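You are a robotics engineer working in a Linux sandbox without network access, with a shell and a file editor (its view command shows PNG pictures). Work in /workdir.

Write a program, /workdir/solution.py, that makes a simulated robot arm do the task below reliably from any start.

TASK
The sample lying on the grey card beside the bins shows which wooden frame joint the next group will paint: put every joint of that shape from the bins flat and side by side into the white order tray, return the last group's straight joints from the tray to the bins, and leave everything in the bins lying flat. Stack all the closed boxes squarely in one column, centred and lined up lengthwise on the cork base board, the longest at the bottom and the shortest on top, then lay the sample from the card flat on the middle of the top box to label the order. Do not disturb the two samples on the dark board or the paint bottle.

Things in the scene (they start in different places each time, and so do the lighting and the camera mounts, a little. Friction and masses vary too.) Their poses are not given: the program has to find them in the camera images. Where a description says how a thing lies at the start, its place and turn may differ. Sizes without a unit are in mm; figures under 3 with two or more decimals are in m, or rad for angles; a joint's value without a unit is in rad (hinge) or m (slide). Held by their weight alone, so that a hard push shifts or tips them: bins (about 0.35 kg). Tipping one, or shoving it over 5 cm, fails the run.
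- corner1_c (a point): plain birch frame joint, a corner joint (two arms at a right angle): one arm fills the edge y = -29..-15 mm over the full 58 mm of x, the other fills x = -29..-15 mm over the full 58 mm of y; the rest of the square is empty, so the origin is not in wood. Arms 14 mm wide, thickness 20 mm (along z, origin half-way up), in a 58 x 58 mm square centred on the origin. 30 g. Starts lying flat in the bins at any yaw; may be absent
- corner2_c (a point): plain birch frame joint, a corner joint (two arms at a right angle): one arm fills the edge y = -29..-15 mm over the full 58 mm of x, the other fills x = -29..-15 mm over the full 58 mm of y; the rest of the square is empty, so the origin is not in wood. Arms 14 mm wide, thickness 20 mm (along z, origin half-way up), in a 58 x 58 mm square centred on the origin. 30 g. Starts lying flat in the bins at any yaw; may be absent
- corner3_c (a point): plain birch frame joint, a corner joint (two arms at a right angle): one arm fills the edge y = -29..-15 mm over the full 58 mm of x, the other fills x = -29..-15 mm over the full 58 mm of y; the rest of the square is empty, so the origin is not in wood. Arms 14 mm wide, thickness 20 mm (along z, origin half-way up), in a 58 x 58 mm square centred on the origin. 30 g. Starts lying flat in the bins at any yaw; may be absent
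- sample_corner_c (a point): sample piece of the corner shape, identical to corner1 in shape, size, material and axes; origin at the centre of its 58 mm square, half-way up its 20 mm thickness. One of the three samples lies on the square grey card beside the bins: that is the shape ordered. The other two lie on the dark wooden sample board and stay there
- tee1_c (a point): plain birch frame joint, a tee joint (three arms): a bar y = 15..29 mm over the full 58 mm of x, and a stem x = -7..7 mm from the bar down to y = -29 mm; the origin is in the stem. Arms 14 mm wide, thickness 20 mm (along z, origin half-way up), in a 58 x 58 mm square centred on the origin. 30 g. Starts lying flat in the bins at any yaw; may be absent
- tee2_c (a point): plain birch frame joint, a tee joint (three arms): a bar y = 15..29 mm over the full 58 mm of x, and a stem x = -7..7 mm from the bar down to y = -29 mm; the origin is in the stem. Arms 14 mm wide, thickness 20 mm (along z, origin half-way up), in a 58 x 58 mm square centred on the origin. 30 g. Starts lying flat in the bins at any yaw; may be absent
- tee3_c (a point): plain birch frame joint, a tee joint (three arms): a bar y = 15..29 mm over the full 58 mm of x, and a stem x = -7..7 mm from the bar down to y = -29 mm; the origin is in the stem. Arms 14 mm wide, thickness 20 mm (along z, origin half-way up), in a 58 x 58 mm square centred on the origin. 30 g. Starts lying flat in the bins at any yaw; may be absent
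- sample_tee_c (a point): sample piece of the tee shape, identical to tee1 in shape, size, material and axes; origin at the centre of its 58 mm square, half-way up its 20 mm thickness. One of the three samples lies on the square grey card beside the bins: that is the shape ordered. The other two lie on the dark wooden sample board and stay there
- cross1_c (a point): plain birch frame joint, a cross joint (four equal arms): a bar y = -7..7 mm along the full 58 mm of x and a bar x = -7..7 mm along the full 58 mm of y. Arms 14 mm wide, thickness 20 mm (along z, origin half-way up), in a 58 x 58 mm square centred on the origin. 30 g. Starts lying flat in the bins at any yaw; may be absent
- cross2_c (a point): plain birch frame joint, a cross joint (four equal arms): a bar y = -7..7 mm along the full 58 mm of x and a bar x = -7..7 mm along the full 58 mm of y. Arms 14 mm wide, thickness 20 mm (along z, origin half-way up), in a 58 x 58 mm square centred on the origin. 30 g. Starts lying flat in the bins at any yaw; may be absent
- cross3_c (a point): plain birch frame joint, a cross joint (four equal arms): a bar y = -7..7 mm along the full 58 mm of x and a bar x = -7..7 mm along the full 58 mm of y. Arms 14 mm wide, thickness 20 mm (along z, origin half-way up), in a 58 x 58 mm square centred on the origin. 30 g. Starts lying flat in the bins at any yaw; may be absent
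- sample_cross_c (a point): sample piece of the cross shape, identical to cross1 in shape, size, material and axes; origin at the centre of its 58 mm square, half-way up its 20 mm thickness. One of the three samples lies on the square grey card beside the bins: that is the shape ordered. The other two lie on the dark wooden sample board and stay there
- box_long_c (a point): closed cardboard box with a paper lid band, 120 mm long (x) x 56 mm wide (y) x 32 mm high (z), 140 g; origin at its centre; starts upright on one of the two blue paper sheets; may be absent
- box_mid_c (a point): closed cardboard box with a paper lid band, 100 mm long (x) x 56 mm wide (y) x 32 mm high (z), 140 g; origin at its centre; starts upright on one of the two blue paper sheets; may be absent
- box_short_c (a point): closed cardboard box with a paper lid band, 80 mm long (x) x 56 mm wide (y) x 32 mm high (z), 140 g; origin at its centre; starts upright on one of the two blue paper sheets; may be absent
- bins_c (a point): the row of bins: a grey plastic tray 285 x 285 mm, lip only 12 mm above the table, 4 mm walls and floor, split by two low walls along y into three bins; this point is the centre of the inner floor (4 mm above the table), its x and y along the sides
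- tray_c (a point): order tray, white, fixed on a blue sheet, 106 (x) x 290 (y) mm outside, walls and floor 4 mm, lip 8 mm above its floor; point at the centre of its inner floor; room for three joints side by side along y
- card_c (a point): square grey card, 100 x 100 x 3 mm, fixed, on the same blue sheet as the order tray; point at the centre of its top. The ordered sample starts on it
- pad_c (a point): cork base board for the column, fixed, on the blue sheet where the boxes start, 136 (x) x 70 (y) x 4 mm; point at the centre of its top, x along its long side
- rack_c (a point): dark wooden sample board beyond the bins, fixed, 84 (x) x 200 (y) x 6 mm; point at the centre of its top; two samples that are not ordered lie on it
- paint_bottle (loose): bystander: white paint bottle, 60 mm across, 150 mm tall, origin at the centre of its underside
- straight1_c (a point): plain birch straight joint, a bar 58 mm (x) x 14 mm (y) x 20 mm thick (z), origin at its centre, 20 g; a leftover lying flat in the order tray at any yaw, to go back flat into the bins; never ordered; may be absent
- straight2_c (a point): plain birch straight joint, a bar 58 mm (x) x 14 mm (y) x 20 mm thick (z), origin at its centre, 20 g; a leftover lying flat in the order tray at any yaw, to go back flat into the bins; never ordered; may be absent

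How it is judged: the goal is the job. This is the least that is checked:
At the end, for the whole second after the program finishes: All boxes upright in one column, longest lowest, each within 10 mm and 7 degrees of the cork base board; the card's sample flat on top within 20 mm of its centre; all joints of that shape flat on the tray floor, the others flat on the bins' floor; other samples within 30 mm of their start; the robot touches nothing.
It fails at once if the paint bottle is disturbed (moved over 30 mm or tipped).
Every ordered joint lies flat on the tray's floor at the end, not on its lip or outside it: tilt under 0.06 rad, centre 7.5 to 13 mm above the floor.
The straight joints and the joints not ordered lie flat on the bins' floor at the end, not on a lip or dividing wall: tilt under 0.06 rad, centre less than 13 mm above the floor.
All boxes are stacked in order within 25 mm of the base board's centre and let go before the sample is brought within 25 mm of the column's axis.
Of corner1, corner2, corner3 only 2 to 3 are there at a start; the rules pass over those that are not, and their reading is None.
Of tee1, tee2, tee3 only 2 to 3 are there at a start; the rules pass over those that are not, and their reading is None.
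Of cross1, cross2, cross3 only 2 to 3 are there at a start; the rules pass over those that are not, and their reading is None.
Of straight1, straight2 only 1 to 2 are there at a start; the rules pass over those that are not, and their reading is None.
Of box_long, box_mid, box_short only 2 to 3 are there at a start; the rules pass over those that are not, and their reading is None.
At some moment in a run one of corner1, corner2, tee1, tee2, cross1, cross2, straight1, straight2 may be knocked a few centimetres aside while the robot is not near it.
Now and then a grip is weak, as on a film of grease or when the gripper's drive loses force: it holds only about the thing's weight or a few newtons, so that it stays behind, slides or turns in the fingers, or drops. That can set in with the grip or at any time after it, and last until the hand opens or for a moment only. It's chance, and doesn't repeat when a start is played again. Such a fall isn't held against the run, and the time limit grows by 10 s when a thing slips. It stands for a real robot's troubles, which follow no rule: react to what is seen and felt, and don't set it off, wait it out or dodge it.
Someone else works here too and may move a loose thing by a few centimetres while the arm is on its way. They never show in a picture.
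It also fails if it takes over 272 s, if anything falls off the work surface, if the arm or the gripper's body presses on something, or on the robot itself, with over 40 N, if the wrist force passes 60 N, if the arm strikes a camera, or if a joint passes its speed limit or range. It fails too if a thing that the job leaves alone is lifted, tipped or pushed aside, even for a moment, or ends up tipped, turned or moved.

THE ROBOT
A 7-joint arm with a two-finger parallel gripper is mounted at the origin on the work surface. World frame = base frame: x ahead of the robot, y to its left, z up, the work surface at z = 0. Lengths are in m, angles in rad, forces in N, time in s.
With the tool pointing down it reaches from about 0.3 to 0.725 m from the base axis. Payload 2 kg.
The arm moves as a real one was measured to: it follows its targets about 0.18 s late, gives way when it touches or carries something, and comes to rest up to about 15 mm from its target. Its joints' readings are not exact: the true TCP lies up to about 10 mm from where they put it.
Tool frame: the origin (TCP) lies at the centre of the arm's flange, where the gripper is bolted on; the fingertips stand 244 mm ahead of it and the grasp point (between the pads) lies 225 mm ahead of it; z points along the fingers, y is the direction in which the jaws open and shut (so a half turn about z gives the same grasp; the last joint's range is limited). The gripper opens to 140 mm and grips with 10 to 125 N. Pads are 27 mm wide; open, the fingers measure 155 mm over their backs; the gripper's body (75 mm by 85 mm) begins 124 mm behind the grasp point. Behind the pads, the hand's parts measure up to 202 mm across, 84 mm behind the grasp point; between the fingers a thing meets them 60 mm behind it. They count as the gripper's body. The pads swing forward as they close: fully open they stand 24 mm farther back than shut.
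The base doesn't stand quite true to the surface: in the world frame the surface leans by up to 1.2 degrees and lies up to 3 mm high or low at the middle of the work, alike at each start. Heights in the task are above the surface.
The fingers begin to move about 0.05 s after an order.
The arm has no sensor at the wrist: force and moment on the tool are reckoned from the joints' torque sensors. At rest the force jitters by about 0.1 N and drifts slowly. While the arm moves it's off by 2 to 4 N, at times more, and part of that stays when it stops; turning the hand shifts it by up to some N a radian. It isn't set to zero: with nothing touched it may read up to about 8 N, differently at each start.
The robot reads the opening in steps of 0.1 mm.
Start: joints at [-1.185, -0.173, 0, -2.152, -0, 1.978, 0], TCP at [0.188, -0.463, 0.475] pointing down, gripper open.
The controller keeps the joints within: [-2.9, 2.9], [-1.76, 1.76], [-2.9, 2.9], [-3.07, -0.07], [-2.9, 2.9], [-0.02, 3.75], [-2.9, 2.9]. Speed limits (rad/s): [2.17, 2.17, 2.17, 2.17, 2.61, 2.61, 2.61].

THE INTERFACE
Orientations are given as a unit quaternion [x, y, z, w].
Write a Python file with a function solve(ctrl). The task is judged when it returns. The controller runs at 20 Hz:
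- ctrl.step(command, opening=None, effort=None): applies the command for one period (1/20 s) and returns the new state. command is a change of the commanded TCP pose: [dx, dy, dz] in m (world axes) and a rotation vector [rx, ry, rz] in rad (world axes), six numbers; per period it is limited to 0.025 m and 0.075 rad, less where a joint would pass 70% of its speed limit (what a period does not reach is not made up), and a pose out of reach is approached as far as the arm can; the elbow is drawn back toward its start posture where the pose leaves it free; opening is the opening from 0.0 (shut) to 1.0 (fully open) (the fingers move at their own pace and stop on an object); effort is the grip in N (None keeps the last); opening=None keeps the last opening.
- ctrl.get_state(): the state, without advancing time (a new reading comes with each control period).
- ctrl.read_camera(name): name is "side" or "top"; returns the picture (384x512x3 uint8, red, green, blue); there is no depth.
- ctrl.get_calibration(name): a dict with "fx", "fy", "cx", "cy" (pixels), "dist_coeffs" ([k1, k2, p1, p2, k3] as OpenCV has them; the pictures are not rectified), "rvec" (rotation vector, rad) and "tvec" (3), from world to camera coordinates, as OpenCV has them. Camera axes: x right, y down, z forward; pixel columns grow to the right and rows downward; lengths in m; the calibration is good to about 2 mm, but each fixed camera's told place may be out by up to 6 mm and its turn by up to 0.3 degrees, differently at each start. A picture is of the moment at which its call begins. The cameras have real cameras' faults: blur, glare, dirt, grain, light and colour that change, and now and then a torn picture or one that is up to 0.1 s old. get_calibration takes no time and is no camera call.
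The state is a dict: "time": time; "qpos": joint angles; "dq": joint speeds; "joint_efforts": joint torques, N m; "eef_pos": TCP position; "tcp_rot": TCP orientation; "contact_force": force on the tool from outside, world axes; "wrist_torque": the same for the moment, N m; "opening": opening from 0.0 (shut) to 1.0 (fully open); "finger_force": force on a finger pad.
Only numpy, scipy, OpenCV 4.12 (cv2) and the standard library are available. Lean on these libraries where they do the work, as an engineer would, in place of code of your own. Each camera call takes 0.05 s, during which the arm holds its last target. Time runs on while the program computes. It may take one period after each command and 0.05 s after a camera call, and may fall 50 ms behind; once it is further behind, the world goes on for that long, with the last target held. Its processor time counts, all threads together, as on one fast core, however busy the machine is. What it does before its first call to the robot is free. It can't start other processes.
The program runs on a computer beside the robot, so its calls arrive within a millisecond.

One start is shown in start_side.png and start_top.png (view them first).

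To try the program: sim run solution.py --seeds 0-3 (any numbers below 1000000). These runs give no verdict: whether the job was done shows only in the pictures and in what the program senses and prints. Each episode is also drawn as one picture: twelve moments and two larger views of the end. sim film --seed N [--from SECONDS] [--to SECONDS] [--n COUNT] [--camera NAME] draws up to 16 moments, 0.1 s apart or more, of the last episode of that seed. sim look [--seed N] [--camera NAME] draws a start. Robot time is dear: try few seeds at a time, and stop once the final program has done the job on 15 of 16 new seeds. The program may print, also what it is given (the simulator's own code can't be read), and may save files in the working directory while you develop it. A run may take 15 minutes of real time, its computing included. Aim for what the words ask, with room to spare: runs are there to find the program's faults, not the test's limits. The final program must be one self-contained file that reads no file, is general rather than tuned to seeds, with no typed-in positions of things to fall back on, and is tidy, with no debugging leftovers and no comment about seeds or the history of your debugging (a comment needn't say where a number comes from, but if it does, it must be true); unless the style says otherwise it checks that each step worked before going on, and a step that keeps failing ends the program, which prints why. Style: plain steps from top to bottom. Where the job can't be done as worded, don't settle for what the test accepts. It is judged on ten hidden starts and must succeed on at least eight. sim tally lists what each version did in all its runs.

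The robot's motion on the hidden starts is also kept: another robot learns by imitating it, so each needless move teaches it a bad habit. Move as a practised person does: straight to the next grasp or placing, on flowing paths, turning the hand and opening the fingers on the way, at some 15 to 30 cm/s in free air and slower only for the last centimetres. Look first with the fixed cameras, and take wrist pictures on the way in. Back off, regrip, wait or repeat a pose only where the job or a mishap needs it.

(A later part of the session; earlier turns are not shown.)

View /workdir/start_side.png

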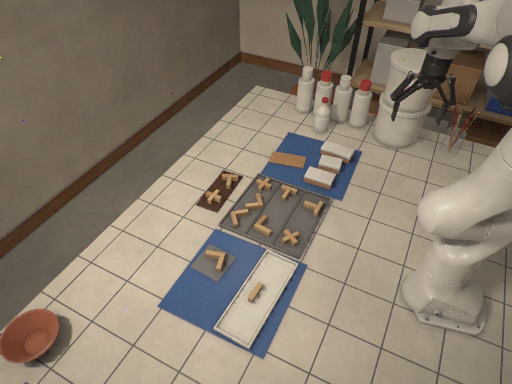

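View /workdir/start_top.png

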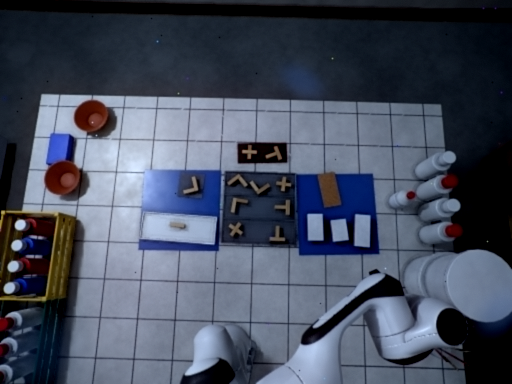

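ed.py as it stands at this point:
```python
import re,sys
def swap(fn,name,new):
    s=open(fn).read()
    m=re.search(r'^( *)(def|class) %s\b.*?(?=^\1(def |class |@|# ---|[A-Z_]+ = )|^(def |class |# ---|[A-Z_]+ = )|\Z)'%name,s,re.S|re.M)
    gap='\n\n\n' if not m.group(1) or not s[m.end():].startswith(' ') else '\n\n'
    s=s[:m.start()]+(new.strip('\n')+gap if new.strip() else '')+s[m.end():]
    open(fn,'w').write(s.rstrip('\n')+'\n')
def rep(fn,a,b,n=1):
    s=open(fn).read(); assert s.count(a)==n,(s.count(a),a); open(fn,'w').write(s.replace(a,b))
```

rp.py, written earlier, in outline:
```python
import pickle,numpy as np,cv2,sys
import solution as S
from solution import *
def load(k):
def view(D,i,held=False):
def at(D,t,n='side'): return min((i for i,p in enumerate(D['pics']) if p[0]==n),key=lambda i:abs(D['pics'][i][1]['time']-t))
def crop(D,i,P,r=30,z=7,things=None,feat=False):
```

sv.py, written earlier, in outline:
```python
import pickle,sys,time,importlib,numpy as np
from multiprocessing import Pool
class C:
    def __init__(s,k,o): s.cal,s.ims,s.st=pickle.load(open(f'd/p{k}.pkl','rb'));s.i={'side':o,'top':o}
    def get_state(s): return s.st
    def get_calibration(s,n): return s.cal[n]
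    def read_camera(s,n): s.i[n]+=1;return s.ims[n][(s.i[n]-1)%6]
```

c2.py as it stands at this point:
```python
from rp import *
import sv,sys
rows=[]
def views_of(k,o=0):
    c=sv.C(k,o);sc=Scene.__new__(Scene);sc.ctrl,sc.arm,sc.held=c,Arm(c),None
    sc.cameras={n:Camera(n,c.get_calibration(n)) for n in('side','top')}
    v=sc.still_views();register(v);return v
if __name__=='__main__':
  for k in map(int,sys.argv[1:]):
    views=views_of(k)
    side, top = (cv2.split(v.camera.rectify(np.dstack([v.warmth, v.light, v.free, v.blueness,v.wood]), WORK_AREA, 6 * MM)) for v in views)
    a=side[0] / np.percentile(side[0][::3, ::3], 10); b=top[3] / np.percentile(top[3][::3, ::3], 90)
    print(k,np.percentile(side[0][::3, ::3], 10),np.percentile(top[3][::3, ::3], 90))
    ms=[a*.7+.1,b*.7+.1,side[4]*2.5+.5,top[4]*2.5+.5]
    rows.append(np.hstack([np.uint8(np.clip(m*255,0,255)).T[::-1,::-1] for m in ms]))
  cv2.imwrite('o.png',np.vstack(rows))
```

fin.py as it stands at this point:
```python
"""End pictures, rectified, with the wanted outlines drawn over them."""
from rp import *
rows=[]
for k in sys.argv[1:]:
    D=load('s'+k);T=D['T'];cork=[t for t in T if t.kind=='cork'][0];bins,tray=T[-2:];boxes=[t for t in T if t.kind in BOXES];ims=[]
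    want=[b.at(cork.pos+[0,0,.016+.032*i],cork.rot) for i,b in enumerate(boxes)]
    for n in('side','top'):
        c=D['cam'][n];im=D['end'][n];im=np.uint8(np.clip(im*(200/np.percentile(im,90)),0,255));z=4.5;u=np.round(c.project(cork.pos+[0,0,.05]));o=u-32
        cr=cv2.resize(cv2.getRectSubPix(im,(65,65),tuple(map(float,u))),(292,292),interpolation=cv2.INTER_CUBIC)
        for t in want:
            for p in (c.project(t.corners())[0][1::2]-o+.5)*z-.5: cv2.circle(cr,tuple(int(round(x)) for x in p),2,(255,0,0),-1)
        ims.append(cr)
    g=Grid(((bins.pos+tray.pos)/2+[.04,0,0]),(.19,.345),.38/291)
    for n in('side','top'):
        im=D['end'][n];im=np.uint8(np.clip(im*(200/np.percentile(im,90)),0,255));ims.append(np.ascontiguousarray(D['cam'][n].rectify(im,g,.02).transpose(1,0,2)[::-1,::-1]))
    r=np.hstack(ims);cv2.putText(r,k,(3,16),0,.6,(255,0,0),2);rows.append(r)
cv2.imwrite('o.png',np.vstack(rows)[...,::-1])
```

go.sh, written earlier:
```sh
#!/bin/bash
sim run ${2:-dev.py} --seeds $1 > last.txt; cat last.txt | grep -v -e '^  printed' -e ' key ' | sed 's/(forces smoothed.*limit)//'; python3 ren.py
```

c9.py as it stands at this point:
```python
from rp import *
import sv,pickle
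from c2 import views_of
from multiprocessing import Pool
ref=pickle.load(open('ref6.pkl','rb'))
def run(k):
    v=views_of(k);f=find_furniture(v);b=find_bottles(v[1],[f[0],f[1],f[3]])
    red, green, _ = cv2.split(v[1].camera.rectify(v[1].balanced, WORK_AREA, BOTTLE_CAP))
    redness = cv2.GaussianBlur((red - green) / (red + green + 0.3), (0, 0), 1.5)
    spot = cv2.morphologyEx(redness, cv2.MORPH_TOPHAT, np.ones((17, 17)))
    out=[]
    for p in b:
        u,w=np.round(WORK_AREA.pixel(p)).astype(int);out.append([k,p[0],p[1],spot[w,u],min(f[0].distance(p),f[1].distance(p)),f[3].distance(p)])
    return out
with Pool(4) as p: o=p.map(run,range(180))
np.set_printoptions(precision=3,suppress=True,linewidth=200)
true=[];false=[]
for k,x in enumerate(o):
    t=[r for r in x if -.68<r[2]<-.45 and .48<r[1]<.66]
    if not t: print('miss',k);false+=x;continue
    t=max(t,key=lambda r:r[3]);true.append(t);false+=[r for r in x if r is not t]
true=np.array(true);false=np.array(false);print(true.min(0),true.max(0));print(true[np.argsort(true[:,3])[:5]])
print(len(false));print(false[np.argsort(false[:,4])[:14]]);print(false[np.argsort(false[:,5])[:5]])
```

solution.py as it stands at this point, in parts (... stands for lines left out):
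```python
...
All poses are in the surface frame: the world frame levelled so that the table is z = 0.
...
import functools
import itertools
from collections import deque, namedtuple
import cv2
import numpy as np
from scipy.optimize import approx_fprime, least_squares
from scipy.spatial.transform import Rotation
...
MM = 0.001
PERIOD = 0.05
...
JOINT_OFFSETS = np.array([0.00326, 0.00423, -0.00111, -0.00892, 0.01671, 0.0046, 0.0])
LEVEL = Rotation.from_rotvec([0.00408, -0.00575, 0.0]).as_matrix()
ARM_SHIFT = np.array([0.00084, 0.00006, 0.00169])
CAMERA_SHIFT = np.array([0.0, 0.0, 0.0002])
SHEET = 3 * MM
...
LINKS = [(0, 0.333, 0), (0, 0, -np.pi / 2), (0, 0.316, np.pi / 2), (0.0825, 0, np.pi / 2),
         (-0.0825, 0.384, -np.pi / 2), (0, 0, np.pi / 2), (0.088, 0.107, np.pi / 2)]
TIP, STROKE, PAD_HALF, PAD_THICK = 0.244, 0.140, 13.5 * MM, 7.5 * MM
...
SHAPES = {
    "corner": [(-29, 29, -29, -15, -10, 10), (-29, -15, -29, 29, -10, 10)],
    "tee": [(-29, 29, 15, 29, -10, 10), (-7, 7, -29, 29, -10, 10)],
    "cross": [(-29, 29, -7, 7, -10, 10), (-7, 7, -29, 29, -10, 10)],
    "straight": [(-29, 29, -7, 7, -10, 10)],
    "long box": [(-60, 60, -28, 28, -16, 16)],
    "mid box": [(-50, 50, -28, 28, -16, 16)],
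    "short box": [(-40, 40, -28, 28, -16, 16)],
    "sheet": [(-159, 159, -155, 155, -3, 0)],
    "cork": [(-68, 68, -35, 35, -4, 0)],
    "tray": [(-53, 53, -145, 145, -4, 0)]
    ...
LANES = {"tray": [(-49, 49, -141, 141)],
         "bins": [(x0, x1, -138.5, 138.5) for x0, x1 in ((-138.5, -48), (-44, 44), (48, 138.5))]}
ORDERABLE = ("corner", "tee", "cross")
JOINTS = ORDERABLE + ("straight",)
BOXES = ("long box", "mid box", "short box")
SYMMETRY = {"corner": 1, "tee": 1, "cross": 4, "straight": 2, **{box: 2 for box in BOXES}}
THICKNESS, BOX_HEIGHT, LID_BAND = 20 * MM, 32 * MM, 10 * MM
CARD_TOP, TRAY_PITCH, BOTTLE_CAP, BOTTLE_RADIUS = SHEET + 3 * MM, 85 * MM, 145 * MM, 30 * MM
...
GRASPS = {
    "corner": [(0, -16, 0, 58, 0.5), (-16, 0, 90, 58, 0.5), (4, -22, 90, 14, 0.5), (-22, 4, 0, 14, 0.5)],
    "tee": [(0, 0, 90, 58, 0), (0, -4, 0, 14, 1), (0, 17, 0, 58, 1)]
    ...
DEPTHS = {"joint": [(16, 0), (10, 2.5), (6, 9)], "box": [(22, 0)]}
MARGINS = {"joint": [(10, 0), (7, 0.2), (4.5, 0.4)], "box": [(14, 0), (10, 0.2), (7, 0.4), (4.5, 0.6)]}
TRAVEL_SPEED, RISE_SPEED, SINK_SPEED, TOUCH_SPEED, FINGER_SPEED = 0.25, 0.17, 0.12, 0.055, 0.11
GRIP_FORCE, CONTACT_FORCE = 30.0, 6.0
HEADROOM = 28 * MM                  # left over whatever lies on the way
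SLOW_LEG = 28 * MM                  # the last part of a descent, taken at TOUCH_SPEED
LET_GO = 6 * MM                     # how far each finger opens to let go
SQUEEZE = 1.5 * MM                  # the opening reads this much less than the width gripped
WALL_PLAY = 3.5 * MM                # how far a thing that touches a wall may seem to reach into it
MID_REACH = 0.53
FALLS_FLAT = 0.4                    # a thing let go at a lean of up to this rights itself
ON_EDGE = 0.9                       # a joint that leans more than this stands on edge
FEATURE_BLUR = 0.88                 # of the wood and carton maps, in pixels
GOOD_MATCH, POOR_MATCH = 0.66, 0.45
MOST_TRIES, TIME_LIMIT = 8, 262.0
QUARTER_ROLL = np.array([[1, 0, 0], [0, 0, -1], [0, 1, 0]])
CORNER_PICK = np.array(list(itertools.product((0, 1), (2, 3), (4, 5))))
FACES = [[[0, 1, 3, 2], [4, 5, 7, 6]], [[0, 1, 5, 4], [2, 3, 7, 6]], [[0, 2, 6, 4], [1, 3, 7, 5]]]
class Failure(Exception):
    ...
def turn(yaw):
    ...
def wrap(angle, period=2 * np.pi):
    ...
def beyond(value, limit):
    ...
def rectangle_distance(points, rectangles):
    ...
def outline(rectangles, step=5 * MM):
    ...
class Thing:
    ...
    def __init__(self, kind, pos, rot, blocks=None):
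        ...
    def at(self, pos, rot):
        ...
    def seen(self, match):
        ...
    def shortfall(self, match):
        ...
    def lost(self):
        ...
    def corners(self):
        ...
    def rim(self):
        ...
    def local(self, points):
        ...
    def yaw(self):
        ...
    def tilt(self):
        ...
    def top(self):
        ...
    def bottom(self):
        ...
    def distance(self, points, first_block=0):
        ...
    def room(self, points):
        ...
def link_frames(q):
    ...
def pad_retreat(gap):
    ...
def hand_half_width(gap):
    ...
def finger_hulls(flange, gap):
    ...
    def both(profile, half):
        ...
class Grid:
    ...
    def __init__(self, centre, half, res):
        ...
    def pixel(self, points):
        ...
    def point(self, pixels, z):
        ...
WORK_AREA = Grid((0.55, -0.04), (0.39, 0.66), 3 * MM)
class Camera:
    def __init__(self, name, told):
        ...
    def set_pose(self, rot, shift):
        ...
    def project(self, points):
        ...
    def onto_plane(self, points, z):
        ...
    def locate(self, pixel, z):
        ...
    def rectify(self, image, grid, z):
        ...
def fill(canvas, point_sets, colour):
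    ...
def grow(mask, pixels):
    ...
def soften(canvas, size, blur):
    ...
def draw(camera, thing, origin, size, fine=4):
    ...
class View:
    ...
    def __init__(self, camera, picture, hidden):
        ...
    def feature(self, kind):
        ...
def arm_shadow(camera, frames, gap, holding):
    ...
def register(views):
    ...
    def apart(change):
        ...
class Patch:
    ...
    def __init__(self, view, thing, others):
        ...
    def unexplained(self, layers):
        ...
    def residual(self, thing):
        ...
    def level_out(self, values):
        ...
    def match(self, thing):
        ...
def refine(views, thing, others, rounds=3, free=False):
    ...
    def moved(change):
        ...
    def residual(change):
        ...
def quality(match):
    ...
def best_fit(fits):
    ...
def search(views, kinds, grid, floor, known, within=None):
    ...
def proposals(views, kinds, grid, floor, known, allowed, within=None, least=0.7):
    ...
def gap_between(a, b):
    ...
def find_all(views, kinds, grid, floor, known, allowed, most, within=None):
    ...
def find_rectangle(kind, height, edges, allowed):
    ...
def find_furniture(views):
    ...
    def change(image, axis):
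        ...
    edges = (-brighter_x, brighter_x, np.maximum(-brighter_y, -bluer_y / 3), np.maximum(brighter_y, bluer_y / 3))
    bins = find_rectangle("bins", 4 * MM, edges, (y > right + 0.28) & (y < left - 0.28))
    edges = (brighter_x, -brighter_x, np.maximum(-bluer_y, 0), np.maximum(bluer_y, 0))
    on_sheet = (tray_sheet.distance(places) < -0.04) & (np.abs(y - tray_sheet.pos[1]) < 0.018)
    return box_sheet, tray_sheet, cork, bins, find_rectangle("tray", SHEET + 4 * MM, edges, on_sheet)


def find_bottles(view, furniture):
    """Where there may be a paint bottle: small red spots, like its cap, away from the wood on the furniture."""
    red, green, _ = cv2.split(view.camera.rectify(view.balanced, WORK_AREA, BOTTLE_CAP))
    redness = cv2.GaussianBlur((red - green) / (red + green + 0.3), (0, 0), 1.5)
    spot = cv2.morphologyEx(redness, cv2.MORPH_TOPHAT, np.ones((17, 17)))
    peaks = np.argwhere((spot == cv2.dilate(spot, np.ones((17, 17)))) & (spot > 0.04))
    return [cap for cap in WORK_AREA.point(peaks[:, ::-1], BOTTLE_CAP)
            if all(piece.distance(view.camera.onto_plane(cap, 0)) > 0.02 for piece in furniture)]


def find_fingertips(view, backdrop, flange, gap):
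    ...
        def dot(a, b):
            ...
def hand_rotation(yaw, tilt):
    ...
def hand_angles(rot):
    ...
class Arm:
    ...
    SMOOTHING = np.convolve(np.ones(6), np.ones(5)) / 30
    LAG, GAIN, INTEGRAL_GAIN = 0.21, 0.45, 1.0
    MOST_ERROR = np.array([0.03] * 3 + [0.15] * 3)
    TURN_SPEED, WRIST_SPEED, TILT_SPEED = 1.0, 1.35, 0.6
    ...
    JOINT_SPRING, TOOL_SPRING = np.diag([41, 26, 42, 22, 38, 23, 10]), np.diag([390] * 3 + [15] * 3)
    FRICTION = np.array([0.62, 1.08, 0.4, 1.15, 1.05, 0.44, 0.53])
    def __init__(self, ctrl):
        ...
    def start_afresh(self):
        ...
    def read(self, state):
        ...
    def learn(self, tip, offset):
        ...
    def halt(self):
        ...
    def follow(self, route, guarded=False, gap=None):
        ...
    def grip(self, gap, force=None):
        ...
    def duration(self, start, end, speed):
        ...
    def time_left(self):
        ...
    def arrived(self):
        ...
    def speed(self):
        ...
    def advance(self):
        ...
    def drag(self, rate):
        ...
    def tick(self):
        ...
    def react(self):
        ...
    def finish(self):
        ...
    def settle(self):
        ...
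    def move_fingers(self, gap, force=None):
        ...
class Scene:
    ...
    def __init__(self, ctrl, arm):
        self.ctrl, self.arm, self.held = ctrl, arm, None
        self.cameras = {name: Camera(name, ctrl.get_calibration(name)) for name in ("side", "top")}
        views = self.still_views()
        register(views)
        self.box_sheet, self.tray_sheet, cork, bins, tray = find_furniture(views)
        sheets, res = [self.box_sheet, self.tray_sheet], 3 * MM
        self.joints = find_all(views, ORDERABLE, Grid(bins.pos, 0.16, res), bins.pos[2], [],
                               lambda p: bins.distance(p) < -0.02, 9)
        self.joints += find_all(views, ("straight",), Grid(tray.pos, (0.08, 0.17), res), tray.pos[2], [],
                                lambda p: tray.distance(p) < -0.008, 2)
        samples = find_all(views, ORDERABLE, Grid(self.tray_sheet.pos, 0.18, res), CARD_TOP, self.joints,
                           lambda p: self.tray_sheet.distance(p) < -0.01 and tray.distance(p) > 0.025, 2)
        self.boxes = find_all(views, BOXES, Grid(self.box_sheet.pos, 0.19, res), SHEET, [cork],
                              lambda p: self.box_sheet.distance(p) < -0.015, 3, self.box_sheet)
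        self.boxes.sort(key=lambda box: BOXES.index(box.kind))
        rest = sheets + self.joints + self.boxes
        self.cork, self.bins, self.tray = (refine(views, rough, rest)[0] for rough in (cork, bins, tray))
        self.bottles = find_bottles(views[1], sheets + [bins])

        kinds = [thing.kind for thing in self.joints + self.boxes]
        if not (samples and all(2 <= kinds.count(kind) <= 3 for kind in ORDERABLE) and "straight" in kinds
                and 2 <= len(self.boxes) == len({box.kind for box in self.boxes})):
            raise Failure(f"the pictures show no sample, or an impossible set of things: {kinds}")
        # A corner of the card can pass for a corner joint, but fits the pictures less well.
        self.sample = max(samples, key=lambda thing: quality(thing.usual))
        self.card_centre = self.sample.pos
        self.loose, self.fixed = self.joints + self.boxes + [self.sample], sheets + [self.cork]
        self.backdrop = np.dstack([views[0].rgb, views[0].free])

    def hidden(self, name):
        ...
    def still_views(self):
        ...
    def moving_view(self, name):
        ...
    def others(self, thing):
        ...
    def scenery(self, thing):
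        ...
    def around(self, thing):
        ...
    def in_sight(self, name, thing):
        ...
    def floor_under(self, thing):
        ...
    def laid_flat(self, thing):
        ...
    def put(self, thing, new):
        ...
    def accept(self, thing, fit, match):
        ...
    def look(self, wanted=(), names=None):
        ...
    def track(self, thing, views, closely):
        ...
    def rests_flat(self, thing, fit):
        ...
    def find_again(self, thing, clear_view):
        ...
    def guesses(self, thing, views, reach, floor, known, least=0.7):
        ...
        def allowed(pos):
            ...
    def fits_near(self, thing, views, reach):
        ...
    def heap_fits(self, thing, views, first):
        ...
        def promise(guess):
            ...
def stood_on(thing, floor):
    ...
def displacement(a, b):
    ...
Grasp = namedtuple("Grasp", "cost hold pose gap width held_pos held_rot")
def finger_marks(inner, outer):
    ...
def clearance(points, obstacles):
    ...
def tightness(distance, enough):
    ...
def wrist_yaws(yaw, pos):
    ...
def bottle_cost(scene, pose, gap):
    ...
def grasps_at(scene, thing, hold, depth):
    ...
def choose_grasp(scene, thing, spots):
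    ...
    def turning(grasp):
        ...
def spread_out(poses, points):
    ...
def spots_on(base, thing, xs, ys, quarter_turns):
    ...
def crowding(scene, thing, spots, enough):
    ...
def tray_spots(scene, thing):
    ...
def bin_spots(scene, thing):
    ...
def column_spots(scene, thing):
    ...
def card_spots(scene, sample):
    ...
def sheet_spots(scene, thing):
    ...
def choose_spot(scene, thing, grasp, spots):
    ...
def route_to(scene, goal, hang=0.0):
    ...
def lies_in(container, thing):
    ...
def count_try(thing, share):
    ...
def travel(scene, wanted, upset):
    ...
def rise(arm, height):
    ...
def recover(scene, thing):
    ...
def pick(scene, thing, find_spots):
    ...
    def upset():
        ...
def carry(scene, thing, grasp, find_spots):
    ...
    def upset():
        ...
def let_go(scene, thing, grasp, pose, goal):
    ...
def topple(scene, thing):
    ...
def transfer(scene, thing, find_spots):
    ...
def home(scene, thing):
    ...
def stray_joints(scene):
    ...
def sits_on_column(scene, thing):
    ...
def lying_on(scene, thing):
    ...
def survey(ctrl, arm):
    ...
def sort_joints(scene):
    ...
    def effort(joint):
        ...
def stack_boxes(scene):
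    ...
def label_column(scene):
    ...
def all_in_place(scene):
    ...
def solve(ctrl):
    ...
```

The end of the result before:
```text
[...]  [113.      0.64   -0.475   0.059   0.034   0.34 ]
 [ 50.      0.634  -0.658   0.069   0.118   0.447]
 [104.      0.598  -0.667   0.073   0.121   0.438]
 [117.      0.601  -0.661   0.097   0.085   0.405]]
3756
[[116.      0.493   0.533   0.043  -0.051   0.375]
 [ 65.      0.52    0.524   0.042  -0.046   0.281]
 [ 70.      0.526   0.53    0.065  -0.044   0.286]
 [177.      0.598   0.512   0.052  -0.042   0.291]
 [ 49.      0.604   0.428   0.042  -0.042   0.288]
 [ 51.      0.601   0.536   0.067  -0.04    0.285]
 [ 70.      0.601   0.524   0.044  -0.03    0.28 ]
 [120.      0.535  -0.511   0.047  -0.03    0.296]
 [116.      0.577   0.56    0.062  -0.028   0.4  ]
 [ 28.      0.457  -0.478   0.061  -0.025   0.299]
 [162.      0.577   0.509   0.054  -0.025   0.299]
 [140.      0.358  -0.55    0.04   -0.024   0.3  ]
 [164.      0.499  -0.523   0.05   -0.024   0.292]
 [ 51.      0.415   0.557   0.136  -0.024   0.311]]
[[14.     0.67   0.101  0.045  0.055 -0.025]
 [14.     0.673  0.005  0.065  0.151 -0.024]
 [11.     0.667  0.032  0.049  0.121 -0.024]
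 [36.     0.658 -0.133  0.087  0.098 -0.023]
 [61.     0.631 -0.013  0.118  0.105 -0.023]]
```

```bash
cd /workdir && export OPENBLAS_NUM_THREADS=1 && cat > e23.py <<'E'
from ed import *
F='solution.py'
swap(F,'find_bottles','''def find_bottles(view, sheets, bins):
    """Where there may be a paint bottle: small red spots like its cap, away from the wood and the dark board."""
    red, green, _ = cv2.split(view.camera.rectify(view.balanced, WORK_AREA, BOTTLE_CAP))
    redness = cv2.GaussianBlur(np.maximum(red - green, 0) / (red + green + 0.3), (0, 0), 1.5)
    spot = cv2.morphologyEx(redness, cv2.MORPH_TOPHAT, np.ones((17, 17)))
    peaks = np.argwhere((spot == cv2.dilate(spot, np.ones((17, 17)))) & (spot > 0.08))
    return [cap for cap in WORK_AREA.point(peaks[:, ::-1], BOTTLE_CAP) if bins.distance(cap) > 0.2
            and all(sheet.distance(view.camera.onto_plane(cap, 0)) > 0.03 for sheet in sheets)]
''')
rep(F,"find_bottles(views[1], sheets + [bins])","find_bottles(views[1], sheets, bins)")
rep('c9.py',"[f[0],f[1],f[3]]","f[:2],f[3]")
rep('c9.py',"(red - green) /","np.maximum(red - green,0) /")
rep('c9.py',"-.68<r[2]<-.45 and .48<r[1]<.66","-.71<r[2]<-.45 and .44<r[1]<.7")
E
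python3 e23.py; python3 c9.py
```

```text
miss 21
miss 64
miss 74
miss 80
miss 91
miss 92
miss 104
miss 117
miss 122
miss 123
miss 140
miss 149
[ 0.     0.448 -0.655  0.094  0.038  0.365] [179.      0.694  -0.496   0.636   0.208   0.605]
[[ 88.      0.571  -0.559   0.094   0.064   0.401]
 [109.      0.547  -0.541   0.121   0.079   0.409]
 [102.      0.55   -0.526   0.133   0.067   0.388]
 [171.      0.487  -0.568   0.15    0.081   0.405]
 [ 54.      0.508  -0.646   0.175   0.058   0.383]]
1289
[[ 51.      0.415   0.557   0.136  -0.024   0.311]
 [ 86.      0.601   0.566   0.11   -0.014   0.424]
 [ 86.      0.541   0.575   0.162  -0.011   0.434]
 [148.      0.571  -0.538   0.117  -0.005   0.368]
 [144.      0.58    0.566   0.142  -0.003   0.32 ]
 [ 65.      0.562   0.566   0.192  -0.002   0.321]
 [103.      0.595   0.566   0.103  -0.002   0.325]
 [175.      0.583   0.572   0.127   0.002   0.321]
 [177.      0.583   0.557   0.081   0.003   0.335]
 [100.      0.583   0.551   0.134   0.007   0.332]
 [160.      0.583   0.563   0.143   0.011   0.335]
 [ 17.      0.577   0.56    0.097   0.013   0.377]
 [ 73.      0.352   0.569   0.103   0.014   0.341]
 [ 40.      0.601   0.593   0.158   0.014   0.424]]
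[[106.      0.901  -0.052   0.088   0.324   0.218]
 [ 87.      0.913   0.152   0.1     0.225   0.218]
 [171.      0.913  -0.106   0.129   0.253   0.219]
 [ 87.      0.916   0.095   0.111   0.235   0.221]
 [ 87.      0.916   0.008   0.09    0.27    0.221]]
```

```bash
cd /workdir && export OPENBLAS_NUM_THREADS=1 && cat > e24.py <<'E'
from ed import *
F='solution.py'
swap(F,'find_bottles','''def find_bottles(views, bins):
    """Where there may be a paint bottle: small red spots that both cameras see at the height of its cap."""
    spots = []
    for view in views:
        red, green, blue = cv2.split(view.camera.rectify(view.balanced, WORK_AREA, BOTTLE_CAP))
        redness = np.maximum(red - green - np.abs(green - blue), 0) / (red + green + 0.3)
        spots.append(cv2.morphologyEx(cv2.blur(redness, (5, 5)), cv2.MORPH_TOPHAT, np.ones((17, 17))))
    side, top = spots
    peaks = (top == cv2.dilate(top, np.ones((17, 17)))) & (top > 0.03) & (cv2.dilate(side, np.ones((7, 7))) > 0.03)
    return [cap for cap in WORK_AREA.point(np.argwhere(peaks)[:, ::-1], BOTTLE_CAP) if bins.distance(cap) > 0.2]
''')
rep(F,"find_bottles(views[1], sheets, bins)","find_bottles(views, bins)")
E
python3 e24.py; cat > c9.py <<'E'
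from rp import *
import sv,pickle
from c2 import views_of
from multiprocessing import Pool
def run(k):
    v=views_of(k);f=find_furniture(v);b=find_bottles(v,f[3]);spots=[]
    for view in v:
        red, green, blue = cv2.split(view.camera.rectify(view.balanced, WORK_AREA, BOTTLE_CAP))
        redness = np.maximum(red - green - np.abs(green - blue), 0) / (red + green + 0.3)
        spots.append(cv2.morphologyEx(cv2.blur(redness, (5, 5)), cv2.MORPH_TOPHAT, np.ones((17, 17))))
    s=cv2.dilate(spots[0], np.ones((7, 7)));out=[]
    for p in b:
        u,w=np.round(WORK_AREA.pixel(p)).astype(int);out.append([k,p[0],p[1],spots[1][w,u],s[w,u],min(f[0].distance(p),f[1].distance(p))])
    return out,min(f[0].pos[1],f[1].pos[1])
with Pool(4) as p: o=p.map(run,range(180))
np.set_printoptions(precision=3,suppress=True,linewidth=200)
true=[];false=[]
for k,(x,y) in enumerate(o):
    t=[r for r in x if -.71<r[2]<-.45 and .44<r[1]<.7]
    if not t: print('miss',k,round(y,2));false+=x;continue
    t=max(t,key=lambda r:r[3]);true.append(t);false+=[r for r in x if r is not t]
true=np.array(true);false=np.array(false);print(true.min(0),true.max(0));print(true[np.argsort(true[:,3])[:4]]);print(true[np.argsort(true[:,4])[:4]])
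print(len(false));print(false[np.argsort(false[:,5])[:14]])
E
python3 c9.py
```

```text
miss 21 -0.38
miss 64 -0.43
miss 74 -0.39
miss 80 -0.38
miss 88 -0.34
miss 91 -0.38
miss 92 -0.36
miss 117 -0.42
miss 122 -0.39
miss 123 -0.42
miss 140 -0.42
miss 149 -0.38
[ 0.     0.448 -0.667  0.066  0.046  0.038] [179.      0.694  -0.493   0.647   0.376   0.208]
[[104.      0.598  -0.667   0.066   0.046   0.121]
 [109.      0.55   -0.541   0.087   0.272   0.079]
 [171.      0.49   -0.568   0.096   0.265   0.081]
 [ 97.      0.523  -0.562   0.111   0.227   0.069]]
[[104.      0.598  -0.667   0.066   0.046   0.121]
 [178.      0.547  -0.526   0.142   0.114   0.06 ]
 [147.      0.526  -0.517   0.207   0.12    0.124]
 [125.      0.592  -0.571   0.365   0.143   0.068]]
138
[[ 64.      0.427  -0.631   0.372   0.326   0.049]
 [117.      0.385  -0.637   0.63    0.289   0.061]
 [123.      0.43   -0.643   0.646   0.072   0.067]
 [ 91.      0.418  -0.604   0.445   0.259   0.073]
 [140.      0.385  -0.649   0.46    0.2     0.074]
 [149.      0.394  -0.616   0.098   0.289   0.079]
 [122.      0.433  -0.625   0.641   0.319   0.082]
 [ 74.      0.391  -0.631   0.586   0.312   0.085]
 [104.      0.418  -0.631   0.446   0.26    0.085]
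 [146.      0.751   0.551   0.08    0.053   0.088]
 [ 80.      0.421  -0.625   0.631   0.284   0.091]
 [175.      0.754   0.554   0.059   0.059   0.104]
 [136.      0.781   0.545   0.087   0.032   0.106]
 [ 31.      0.772   0.554   0.265   0.043   0.106]]
```

```bash
cd /workdir && export OPENBLAS_NUM_THREADS=1 && echo '{"aside":1}' > inject.json && cat go.sh && grep -n aside dev.py; awk 'length>120' solution.py; ./go.sh 59 2>&1 | tail -30
```

```text
#!/bin/bash
sim run ${2:-dev.py} --seeds $1 > last.txt; cat last.txt | grep -v -e '^  printed' -e ' key ' | sed 's/(forces smoothed.*limit)//'; python3 ren.py
61:    if INJ.get('aside'):
seed 59: ran (51.78 s, 1.43 s of it while the program computed)
  peaks : {'wrist_N': 6.04, 'joint_speed': 0.49}; upsets: ['cross2 knocked at 32.2 s']
    1.3 ordered: cross
    46.3 done: everything is in its place
seed 59 drawn, picture: /workdir/pics/film_224_59.png
1 run
```

```bash
cd /workdir && export OPENBLAS_NUM_THREADS=1 && sed -n 55,75p dev.py; ./go.sh 36 2>&1 | tail -30;  ./go.sh 76 2>&1 | tail -30; python3 fin.py 59 36 76
```

View /workdir/o.png

```text
    key='%05d'%(int(abs(cal['side']['rvec'][0])*1e7)%100000);print('key',key);G['rng']=np.random.default_rng(int(key))
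    os.makedirs('r',exist_ok=True)
    try: S['solve'](rec)
    except Exception: print(traceback.format_exc())
    finally: say('maxerr',mm(G['maxerr']));open(f'r/{key}.txt','w').write('\n'.join(rec.ev)+'\n')
    sc=G['scene'];arm=G['arm']
    if INJ.get('aside'):
        G['drop']=None;b=-np.sign(sc.cork.pos[1])*0-1.25;arm.follow([(np.r_[arm.lead[:2],.25,arm.lead[3:]],.25),(np.r_[.36,-.2,.25,-.5,0],.3),(np.r_[.36*np.cos(b),.36*np.sin(b),.25,b,0],.3)]);arm.finish()
    end={n:np.uint8(np.median([ctrl.read_camera(n) for i in range(3)],0)) for n in cal}
    things=[(t.kind,t.pos,t.rot,t.blocks) for t in getattr(sc,'loose',[])+getattr(sc,'fixed',[])+([sc.bins,sc.tray] if hasattr(sc,'bins') else [])]
    pickle.dump(dict(cal=cal,log=rec.log,end=end,state=ctrl.get_state(),things=things,sight=G['arm'].sightings,cams={n:(c.rot,c.shift) for n,c in sc.cameras.items()},pics=[(n,st,cv2.imencode('.png',im)[1],th) for n,st,im,th in rec.pics[:165]]),open(f'r/{key}.pkl','wb'))
seed 36: ran (54.31 s, 1.51 s of it while the program computed)
  peaks : {'wrist_N': 6.84, 'joint_speed': 0.5}
    1.4 ordered: cross
    48.7 done: everything is in its place
seed 36 drawn, picture: /workdir/pics/film_225_36.png
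1 run
seed 76: ran (72.48 s, 1.63 s of it while the program computed)
  peaks : {'wrist_N': 7.05, 'joint_speed': 0.5}; upsets: ['straight1 knocked at 53.3 s']
    1.3 ordered: tee
    10.8 the tee slipped out of the fingers
    67.7 done: everything is in its place
seed 76 drawn, picture: /workdir/pics/film_226_76.png
1 run
```

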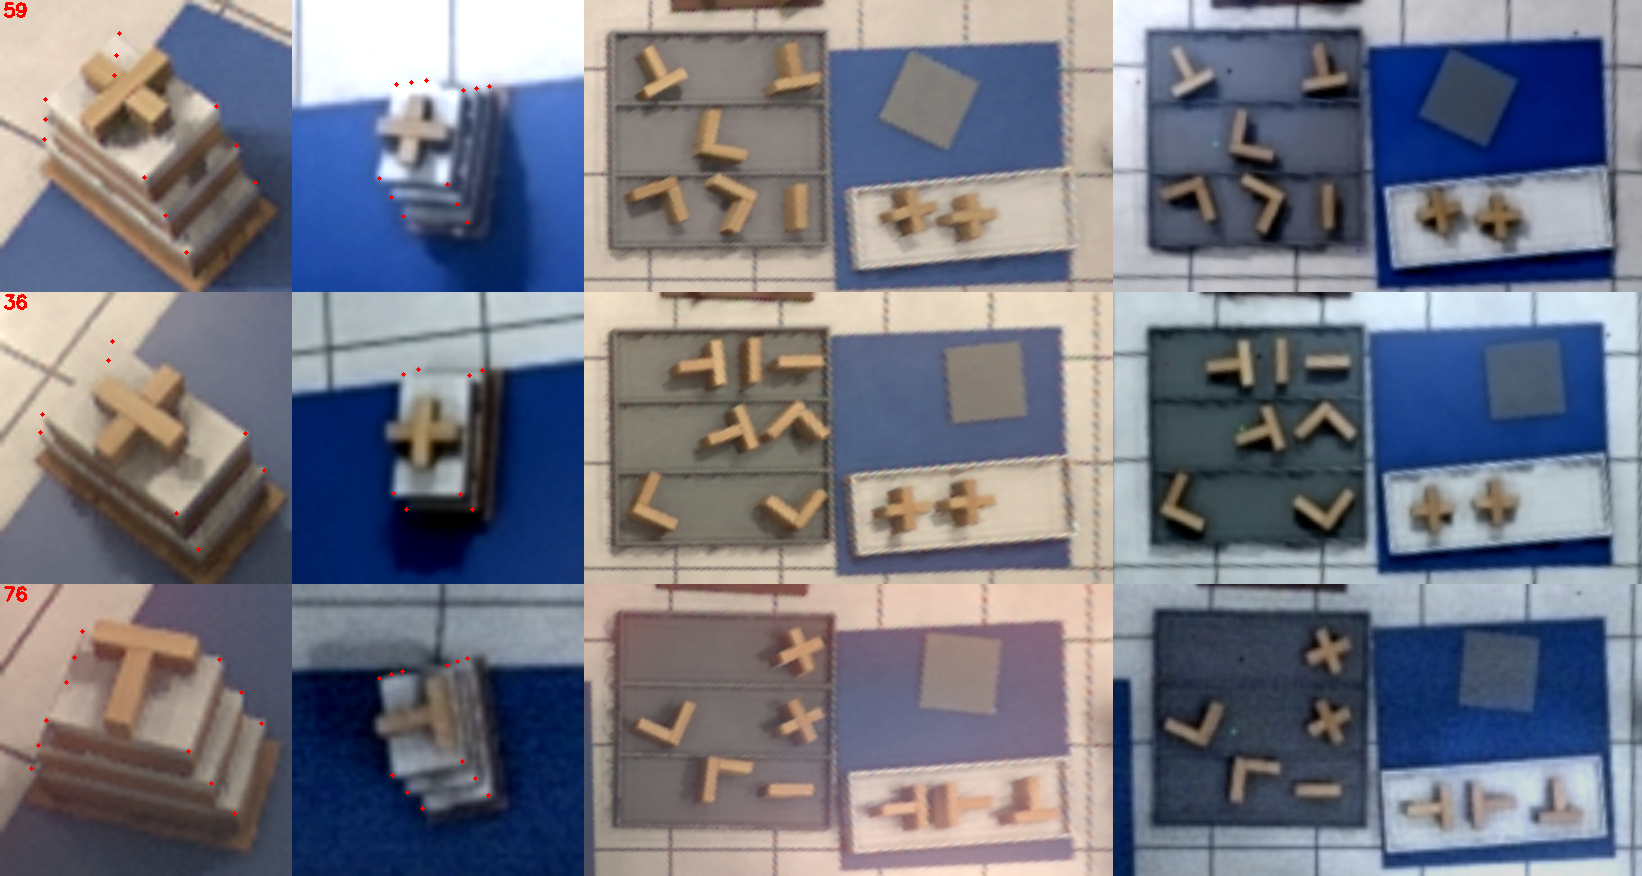

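```bash
cd /workdir && export OPENBLAS_NUM_THREADS=1 && for s in 37 38 39 56 57 58 60 61; do sim look --seed $s --camera top | tail -1; done; ls -t pics | head -9
```

```text
picture: /workdir/pics/look_2.png
picture: /workdir/pics/look_3.png
picture: /workdir/pics/look_4.png
picture: /workdir/pics/look_5.png
picture: /workdir/pics/look_6.png
picture: /workdir/pics/look_7.png
picture: /workdir/pics/look_8.png
picture: /workdir/pics/look_9.png
look_9.png
look_8.png
look_7.png
look_6.png
look_5.png
look_4.png
look_3.png
look_2.png
film_226_76.png
```

```bash
cd /workdir && python3 - <<'E'
import cv2,pickle,numpy as np
for k in (36,59):
    im=pickle.load(open(f'd/p{k}.pkl','rb'))[1]['top'][0][...,::-1]
    g=lambda x:cv2.Laplacian(cv2.GaussianBlur(np.float32(cv2.resize(x,(512,384))).mean(2),(0,0),2),-1).ravel()
    print(k,{s:round(np.corrcoef(g(im),g(cv2.imread(f'pics/look_{i+2}.png')))[0,1],2) for i,s in enumerate((37,38,39,56,57,58,60,61))})
E
```

```text
36 {37: np.float64(0.06), 38: np.float64(0.03), 39: np.float64(1.0), 56: np.float64(0.06), 57: np.float64(0.01), 58: np.float64(0.0), 60: np.float64(0.02), 61: np.float64(0.0)}
59 {37: np.float64(-0.04), 38: np.float64(0.02), 39: np.float64(0.0), 56: np.float64(0.01), 57: np.float64(0.02), 58: np.float64(1.0), 60: np.float64(0.01), 61: np.float64(-0.0)}
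```

```bash
cd /workdir && export OPENBLAS_NUM_THREADS=1 && ./go.sh 39 2>&1 | tail -30;  ./go.sh 58 2>&1 | tail -30; python3 fin.py 39 58
```

View /workdir/o.png

```text
seed 39: ran (67.64 s, 1.44 s of it while the program computed)
  peaks : {'wrist_N': 6.25, 'joint_speed': 0.55}
    1.4 ordered: corner
    63.1 done: everything is in its place
seed 39 drawn, picture: /workdir/pics/film_227_39.png
1 run
seed 58: ran (56.14 s, 1.54 s of it while the program computed)
  peaks : {'wrist_N': 7.64, 'joint_speed': 0.58}
    1.4 ordered: tee
    42.8 the tee slipped out of the fingers
    51.5 done: everything is in its place
seed 58 drawn, picture: /workdir/pics/film_228_58.png
1 run
```

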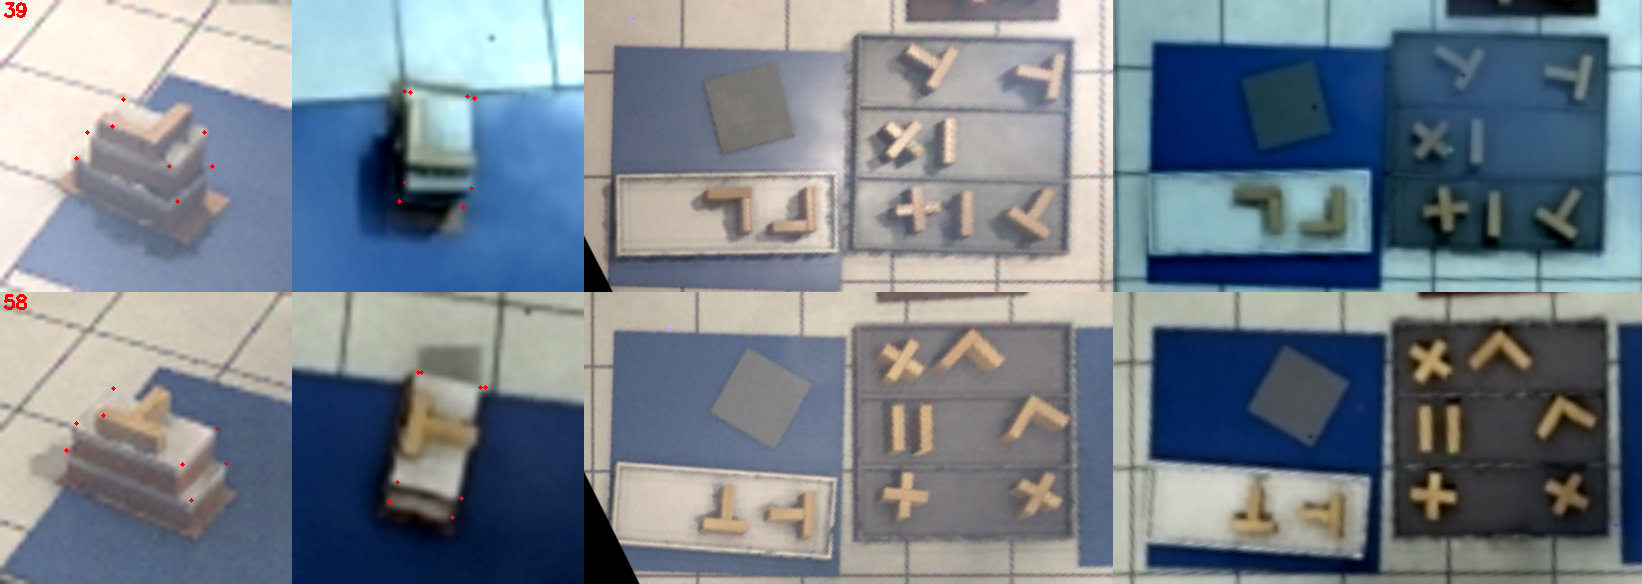

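```bash
cd /workdir && cat r/s39.txt | cut -c1-170 | head -70; python3 - <<'E'
import ast,re
s=open('solution.py').read();t=ast.parse(s)
names=set()
for n in ast.walk(t):
    if isinstance(n,(ast.FunctionDef,ast.ClassDef)): names.add(n.name)
    if isinstance(n,ast.Name) and isinstance(n.ctx,ast.Store): names.add(n.id)
    if isinstance(n,ast.Attribute) and isinstance(n.ctx,ast.Store): names.add(n.attr)
    if isinstance(n,ast.alias): names.add(n.asname or n.name)
    if isinstance(n,ast.arg): names.add(n.arg)
print([n for n in names if len(re.findall(r'\b%s\b'%n,s))<2])
print(len(s.splitlines()),max(map(len,s.splitlines())))
E
grep -n -i -E 'seed|debug|todo|open\(' solution.py; sed -n '/^def find_all/,/^def find_fingertips/p' solution.py
```

```text
  1.38 PRINT ordered: corner
  1.38 pick corner [ 550.9 -103.5   14. ] tilt 0.00
  4.92   got w 12.4 gap 34.0 cost 3.6 err [ 0.9  0.5 -1.1] yaw -1.15 -0.00 off [ 1.4 -0.6] 3 
  7.78   open at [454.9 191.7  10. ] err [ 0.6  0.7 -0. ] 
  8.07 pick straight [451.3 281.3  17. ] tilt 0.00
  9.07   track corner [450.3 212.9  17. ] d [ 0.3 -0.1  0. ] dyaw -4.5 miss 0 first ['side'] {'side': 0.78, 'top': 0.82}
 10.53   got w 12.3 gap 34.0 cost 1.4 err [ 0.8  0.2 -0.1] yaw 0.67 -0.00 off [1.5 0.3] 4 
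 13.32   open at [450.  -12.4   8.3] err [ 0.2 -0.3  0.2] 
 13.62 pick corner [540.7 -17.9  14. ] tilt 0.00
 14.93   track straight [445.1  -9.9  14. ] d [-4.   2.2  0. ] dyaw -0.7 miss 0 first ['side'] {'side': 0.94, 'top': 0.8}
 15.88   got w 56.5 gap 78.0 cost 0.9 err [-0.  -0.3 -0.8] yaw -0.17 -0.00 off [1.3 0.4] 5 
 18.82   open at [464.6 298.6   7.2] err [-0.1  0.3 -0.2] 
 19.12 pick straight [465.7 398.7  17. ] tilt 0.00
 21.32   track corner [450.7 297.2  17. ] d [ 2.1 -0.8  0. ] dyaw 6.2 miss 0 first ['side', 'top'] {'side': 0.9, 'top': 0.89}
 22.07   got w 12.3 gap 28.0 cost 5.1 err [0.6 0.1 0.3] yaw -1.22 0.00 off [1.3 1.1] 6 
 25.27   open at [541.7  10.6   8.5] err [-1.   0.8  0.1] 
 25.57 pick mid box [ 414.8 -289.2   19. ] tilt 0.00
 26.38   track straight [541.3  13.8  14. ] d [-1.3  4.   0. ] dyaw 2.4 miss 0 first ['side'] {'side': 0.92, 'top': 0.86}
 28.77   got w 54.6 gap 84.0 cost 0.6 err [0.9 0.1 0.4] yaw 0.10 -0.00 off [1.  0.1] 8 
 31.12   open at [ 584.8 -361.9   14.9] err [-0.1  0.5  0.1] 
 31.43 pick short box [ 459.7 -477.4   19. ] tilt 0.00
 32.42   track mid box [ 584.  -362.2   23. ] d [0. 0. 0.] dyaw 0.0 miss 0 first ['side'] {'side': 0.91, 'top': 0.86}
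 34.08   got w 54.6 gap 84.0 cost 1.1 err [ 0.7 -0.3  1. ] yaw 0.24 -0.00 off [ 1.5 -0.4] 10 
 36.27   open at [ 585.3 -360.9   47.5] err [0.7 1.4 0.1] 
 36.58 pick corner [597.6 273.4  16. ] tilt 0.00
 37.38   track mid box [ 581.8 -354.1   23. ] d [-2.2  8.2  0. ] dyaw 8.6 miss 0  ['side'] {'side': 0.76, 'top': 0.86}
 37.42   track short box [ 584.  -362.2   55. ] d [0. 0. 0.] dyaw 0.0 miss 0 first ['side'] {'side': 0.96, 'top': 0.9}
 37.62 pick short box [ 584.  -362.2   55. ] tilt 0.00
 40.12   got w 54.6 gap 84.0 cost 0.6 err [ 0.1 -1.1  0.9] yaw -0.15 -0.00 off [ 1.5 -0.1] 10 
 42.12   open at [ 591.6 -271.2   11.2] err [ 0.4  2.  -0.2] 
 42.42 pick mid box [ 581.8 -354.1   23. ] tilt 0.00
 43.73   track short box [ 590.9 -273.2   19. ] d [0. 0. 0.] dyaw 0.0 miss 0 first ['side'] {'side': 0.97, 'top': 0.9}
 44.62   got w 56.0 gap 76.0 cost 0.7 err [ 0.2 -2.2  0.7] yaw 0.01 -0.00 off [ 1.5 -0.1] 10 
 46.52   open at [ 583.9 -361.7   14.8] err [-0.3  0.6 -0.2] 
 46.83 pick short box [ 590.9 -273.2   19. ] tilt 0.00
 48.08   track short box [ 594.9 -271.8   19. ] d [4.  1.3 0. ] dyaw -3.8 miss 0  ['side'] {'side': 0.94, 'top': 0.9}
 48.12   track mid box [ 584.  -362.2   23. ] d [0. 0. 0.] dyaw 0.0 miss 0 first ['side'] {'side': 0.92, 'top': 0.86}
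 48.33 pick short box [ 594.9 -271.8   19. ] tilt 0.00
 50.38   got w 55.2 gap 84.0 cost 0.2 err [ 0.3 -0.2  0.2] yaw -0.09 -0.00 off [1.4 0. ] 10 
 52.33   open at [ 583.6 -363.2   46.7] err [-0.7 -0.9  0.1] 
 52.62 pick corner [597.6 273.4  16. ] tilt 0.00
 53.42   track short box [ 584.  -362.2   55. ] d [0. 0. 0.] dyaw 0.0 miss 0 first ['side'] {'side': 0.93, 'top': 0.9}
 56.98   got w 56.4 gap 78.0 cost 1.5 err [1.  0.1 0.3] yaw 0.33 0.00 off [1.7 0.9] 12 
 60.98   open at [ 568.7 -360.8   72.8] err [-0.5 -0.7  0.4] 
 63.02   track corner [ 584.3 -357.8   81. ] d [0.3 4.5 0. ] dyaw -3.9 miss 0 first ['side', 'top'] {'side': 0.75, 'top': 0.9}
 63.08 PRINT done: everything is in its place
 63.08 maxerr [14.3 29.8]
[]
1581 120
def find_all(views, kinds, grid, floor, known, allowed, most, within=None):
    """Find up to `most` things that do not overlap, each as the kind that fits the pictures best."""
    waiting, rivals = proposals(views, kinds, grid, floor, known, allowed, within), []
    while waiting and len(rivals) < most and (not rivals or waiting[0].score > 0.55 * rivals[0][0].score):
        first = waiting[0]
        group = [t for t in waiting if np.linalg.norm(t.pos - first.pos) < 0.025 or gap_between(t, first) < -3 * MM]
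        rivals.append([t for t in group[:3] if t.score > 0.85 * first.score])
        waiting = [t for t in waiting if t not in group]
    found = []
    for group in rivals:
        others = known + found + [g[0] for g in rivals[rivals.index(group) + 1:]] + ([within] if within else [])
        thing, match = best_fit(refine(views, rough, others, 1) for rough in group)
        if group[0].score * max(match.values(), default=0) > 0.66:
            thing.seen(match)
            found.append(thing)
    return found


def find_rectangle(kind, height, edges, allowed):
    """The pose at which a thing's outline best follows the maps of its near, far, right and left edges."""
    nx, ny = (int(round(MM * half / WORK_AREA.res)) for half in SHAPES[kind][0][1:4:2])
    middle, best = (np.array(WORK_AREA.size) - 1) / 2, (-np.inf,)
    for degrees in np.arange(-16, 17, 2) if kind == "cork" else np.arange(-9, 10, 1.5):
        warp = cv2.getRotationMatrix2D(tuple(middle), float(degrees), 1)
        near, far, right, left, where = (cv2.warpAffine(np.float32(m), warp, WORK_AREA.size) for m in (*edges, allowed))
        near, far = (np.roll(cv2.blur(m, (1, 2 * ny + 1)), n, 1) for m, n in ((near, nx), (far, -nx)))
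        right, left = (np.roll(cv2.blur(m, (2 * nx + 1, 1)), n, 0) for m, n in ((right, ny), (left, -ny)))
        _, value, _, pixel = cv2.minMaxLoc(near + far + np.minimum(near, far) + right + left, np.uint8(where > 0.5))
        if value > best[0]:
            best = (value, cv2.invertAffineTransform(warp) @ [*pixel, 1], np.radians(degrees))
    return Thing(kind, WORK_AREA.point(best[1], height), turn(best[2]))


def find_furniture(views):
    """The two sheets, the cork board, the bins and the tray, by their edges, which glare changes little."""
    def change(image, axis):
        return np.roll(image, -1, axis) + np.roll(image, -2, axis) - np.roll(image, 1, axis) - np.roll(image, 2, axis)

    steps, sight = 0, 1e-3
    for view in views:
        layers = np.dstack([view.light, view.blueness, view.warmth, view.free])
        light, blueness, warmth, free = cv2.split(view.camera.rectify(layers, WORK_AREA, 6 * MM))
        free = cv2.erode(np.uint8(free > 0.99), np.ones((7, 7)))
        shade = np.log(cv2.morphologyEx(light, cv2.MORPH_CLOSE, np.ones((5, 5))) + 0.05)
        brighter, bluer, warmer = (free * np.array([change(m, 1), change(m, 0)]) for m in (shade, blueness, warmth))
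        bluer, warmer = (step / np.percentile(np.abs(step), 98.5) for step in (bluer, warmer))
        steps, sight = steps + np.array([np.tanh(brighter / 0.3), np.tanh(bluer), np.tanh(warmer / 3)]), sight + free
    (brighter_x, brighter_y), (bluer_x, bluer_y), (warmer_x, warmer_y) = steps / sight
    places = WORK_AREA.point(np.stack(np.meshgrid(*map(np.arange, WORK_AREA.size)), -1), 0)
    y = places[..., 1]

    edges = (bluer_x, -bluer_x, bluer_y, -bluer_y)
    first = find_rectangle("sheet", SHEET, edges, np.ones_like(y))
    sheets = [first, find_rectangle("sheet", SHEET, edges, np.abs(y - first.pos[1]) > 0.55)]
    on_sheets = np.minimum(*(sheet.distance(places) for sheet in sheets)) < -0.025
    cork = find_rectangle("cork", SHEET + 4 * MM, (warmer_x, -warmer_x, warmer_y, -warmer_y), on_sheets)
    box_sheet, tray_sheet = sorted(sheets, key=lambda sheet: sheet.distance(cork.pos))

    right, left = sorted(sheet.pos[1] for sheet in sheets)
    edges = (-brighter_x, brighter_x, np.maximum(-brighter_y, -bluer_y / 3), np.maximum(brighter_y, bluer_y / 3))
    bins = find_rectangle("bins", 4 * MM, edges, (y > right + 0.28) & (y < left - 0.28))
    edges = (brighter_x, -brighter_x, np.maximum(-bluer_y, 0), np.maximum(bluer_y, 0))
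    on_sheet = (tray_sheet.distance(places) < -0.04) & (np.abs(y - tray_sheet.pos[1]) < 0.018)
    return box_sheet, tray_sheet, cork, bins, find_rectangle("tray", SHEET + 4 * MM, edges, on_sheet)


def find_bottles(views, bins):
    """Where there may be a paint bottle: small red spots that both cameras see at the height of its cap."""
    spots = []
    for view in views:
        red, green, blue = cv2.split(view.camera.rectify(view.balanced, WORK_AREA, BOTTLE_CAP))
        redness = np.maximum(red - green - np.abs(green - blue), 0) / (red + green + 0.3)
        spots.append(cv2.morphologyEx(cv2.blur(redness, (5, 5)), cv2.MORPH_TOPHAT, np.ones((17, 17))))
    side, top = spots
    peaks = (top == cv2.dilate(top, np.ones((17, 17)))) & (top > 0.03) & (cv2.dilate(side, np.ones((7, 7))) > 0.03)
    return [cap for cap in WORK_AREA.point(np.argwhere(peaks)[:, ::-1], BOTTLE_CAP) if bins.distance(cap) > 0.2]


def find_fingertips(view, backdrop, flange, gap):
```

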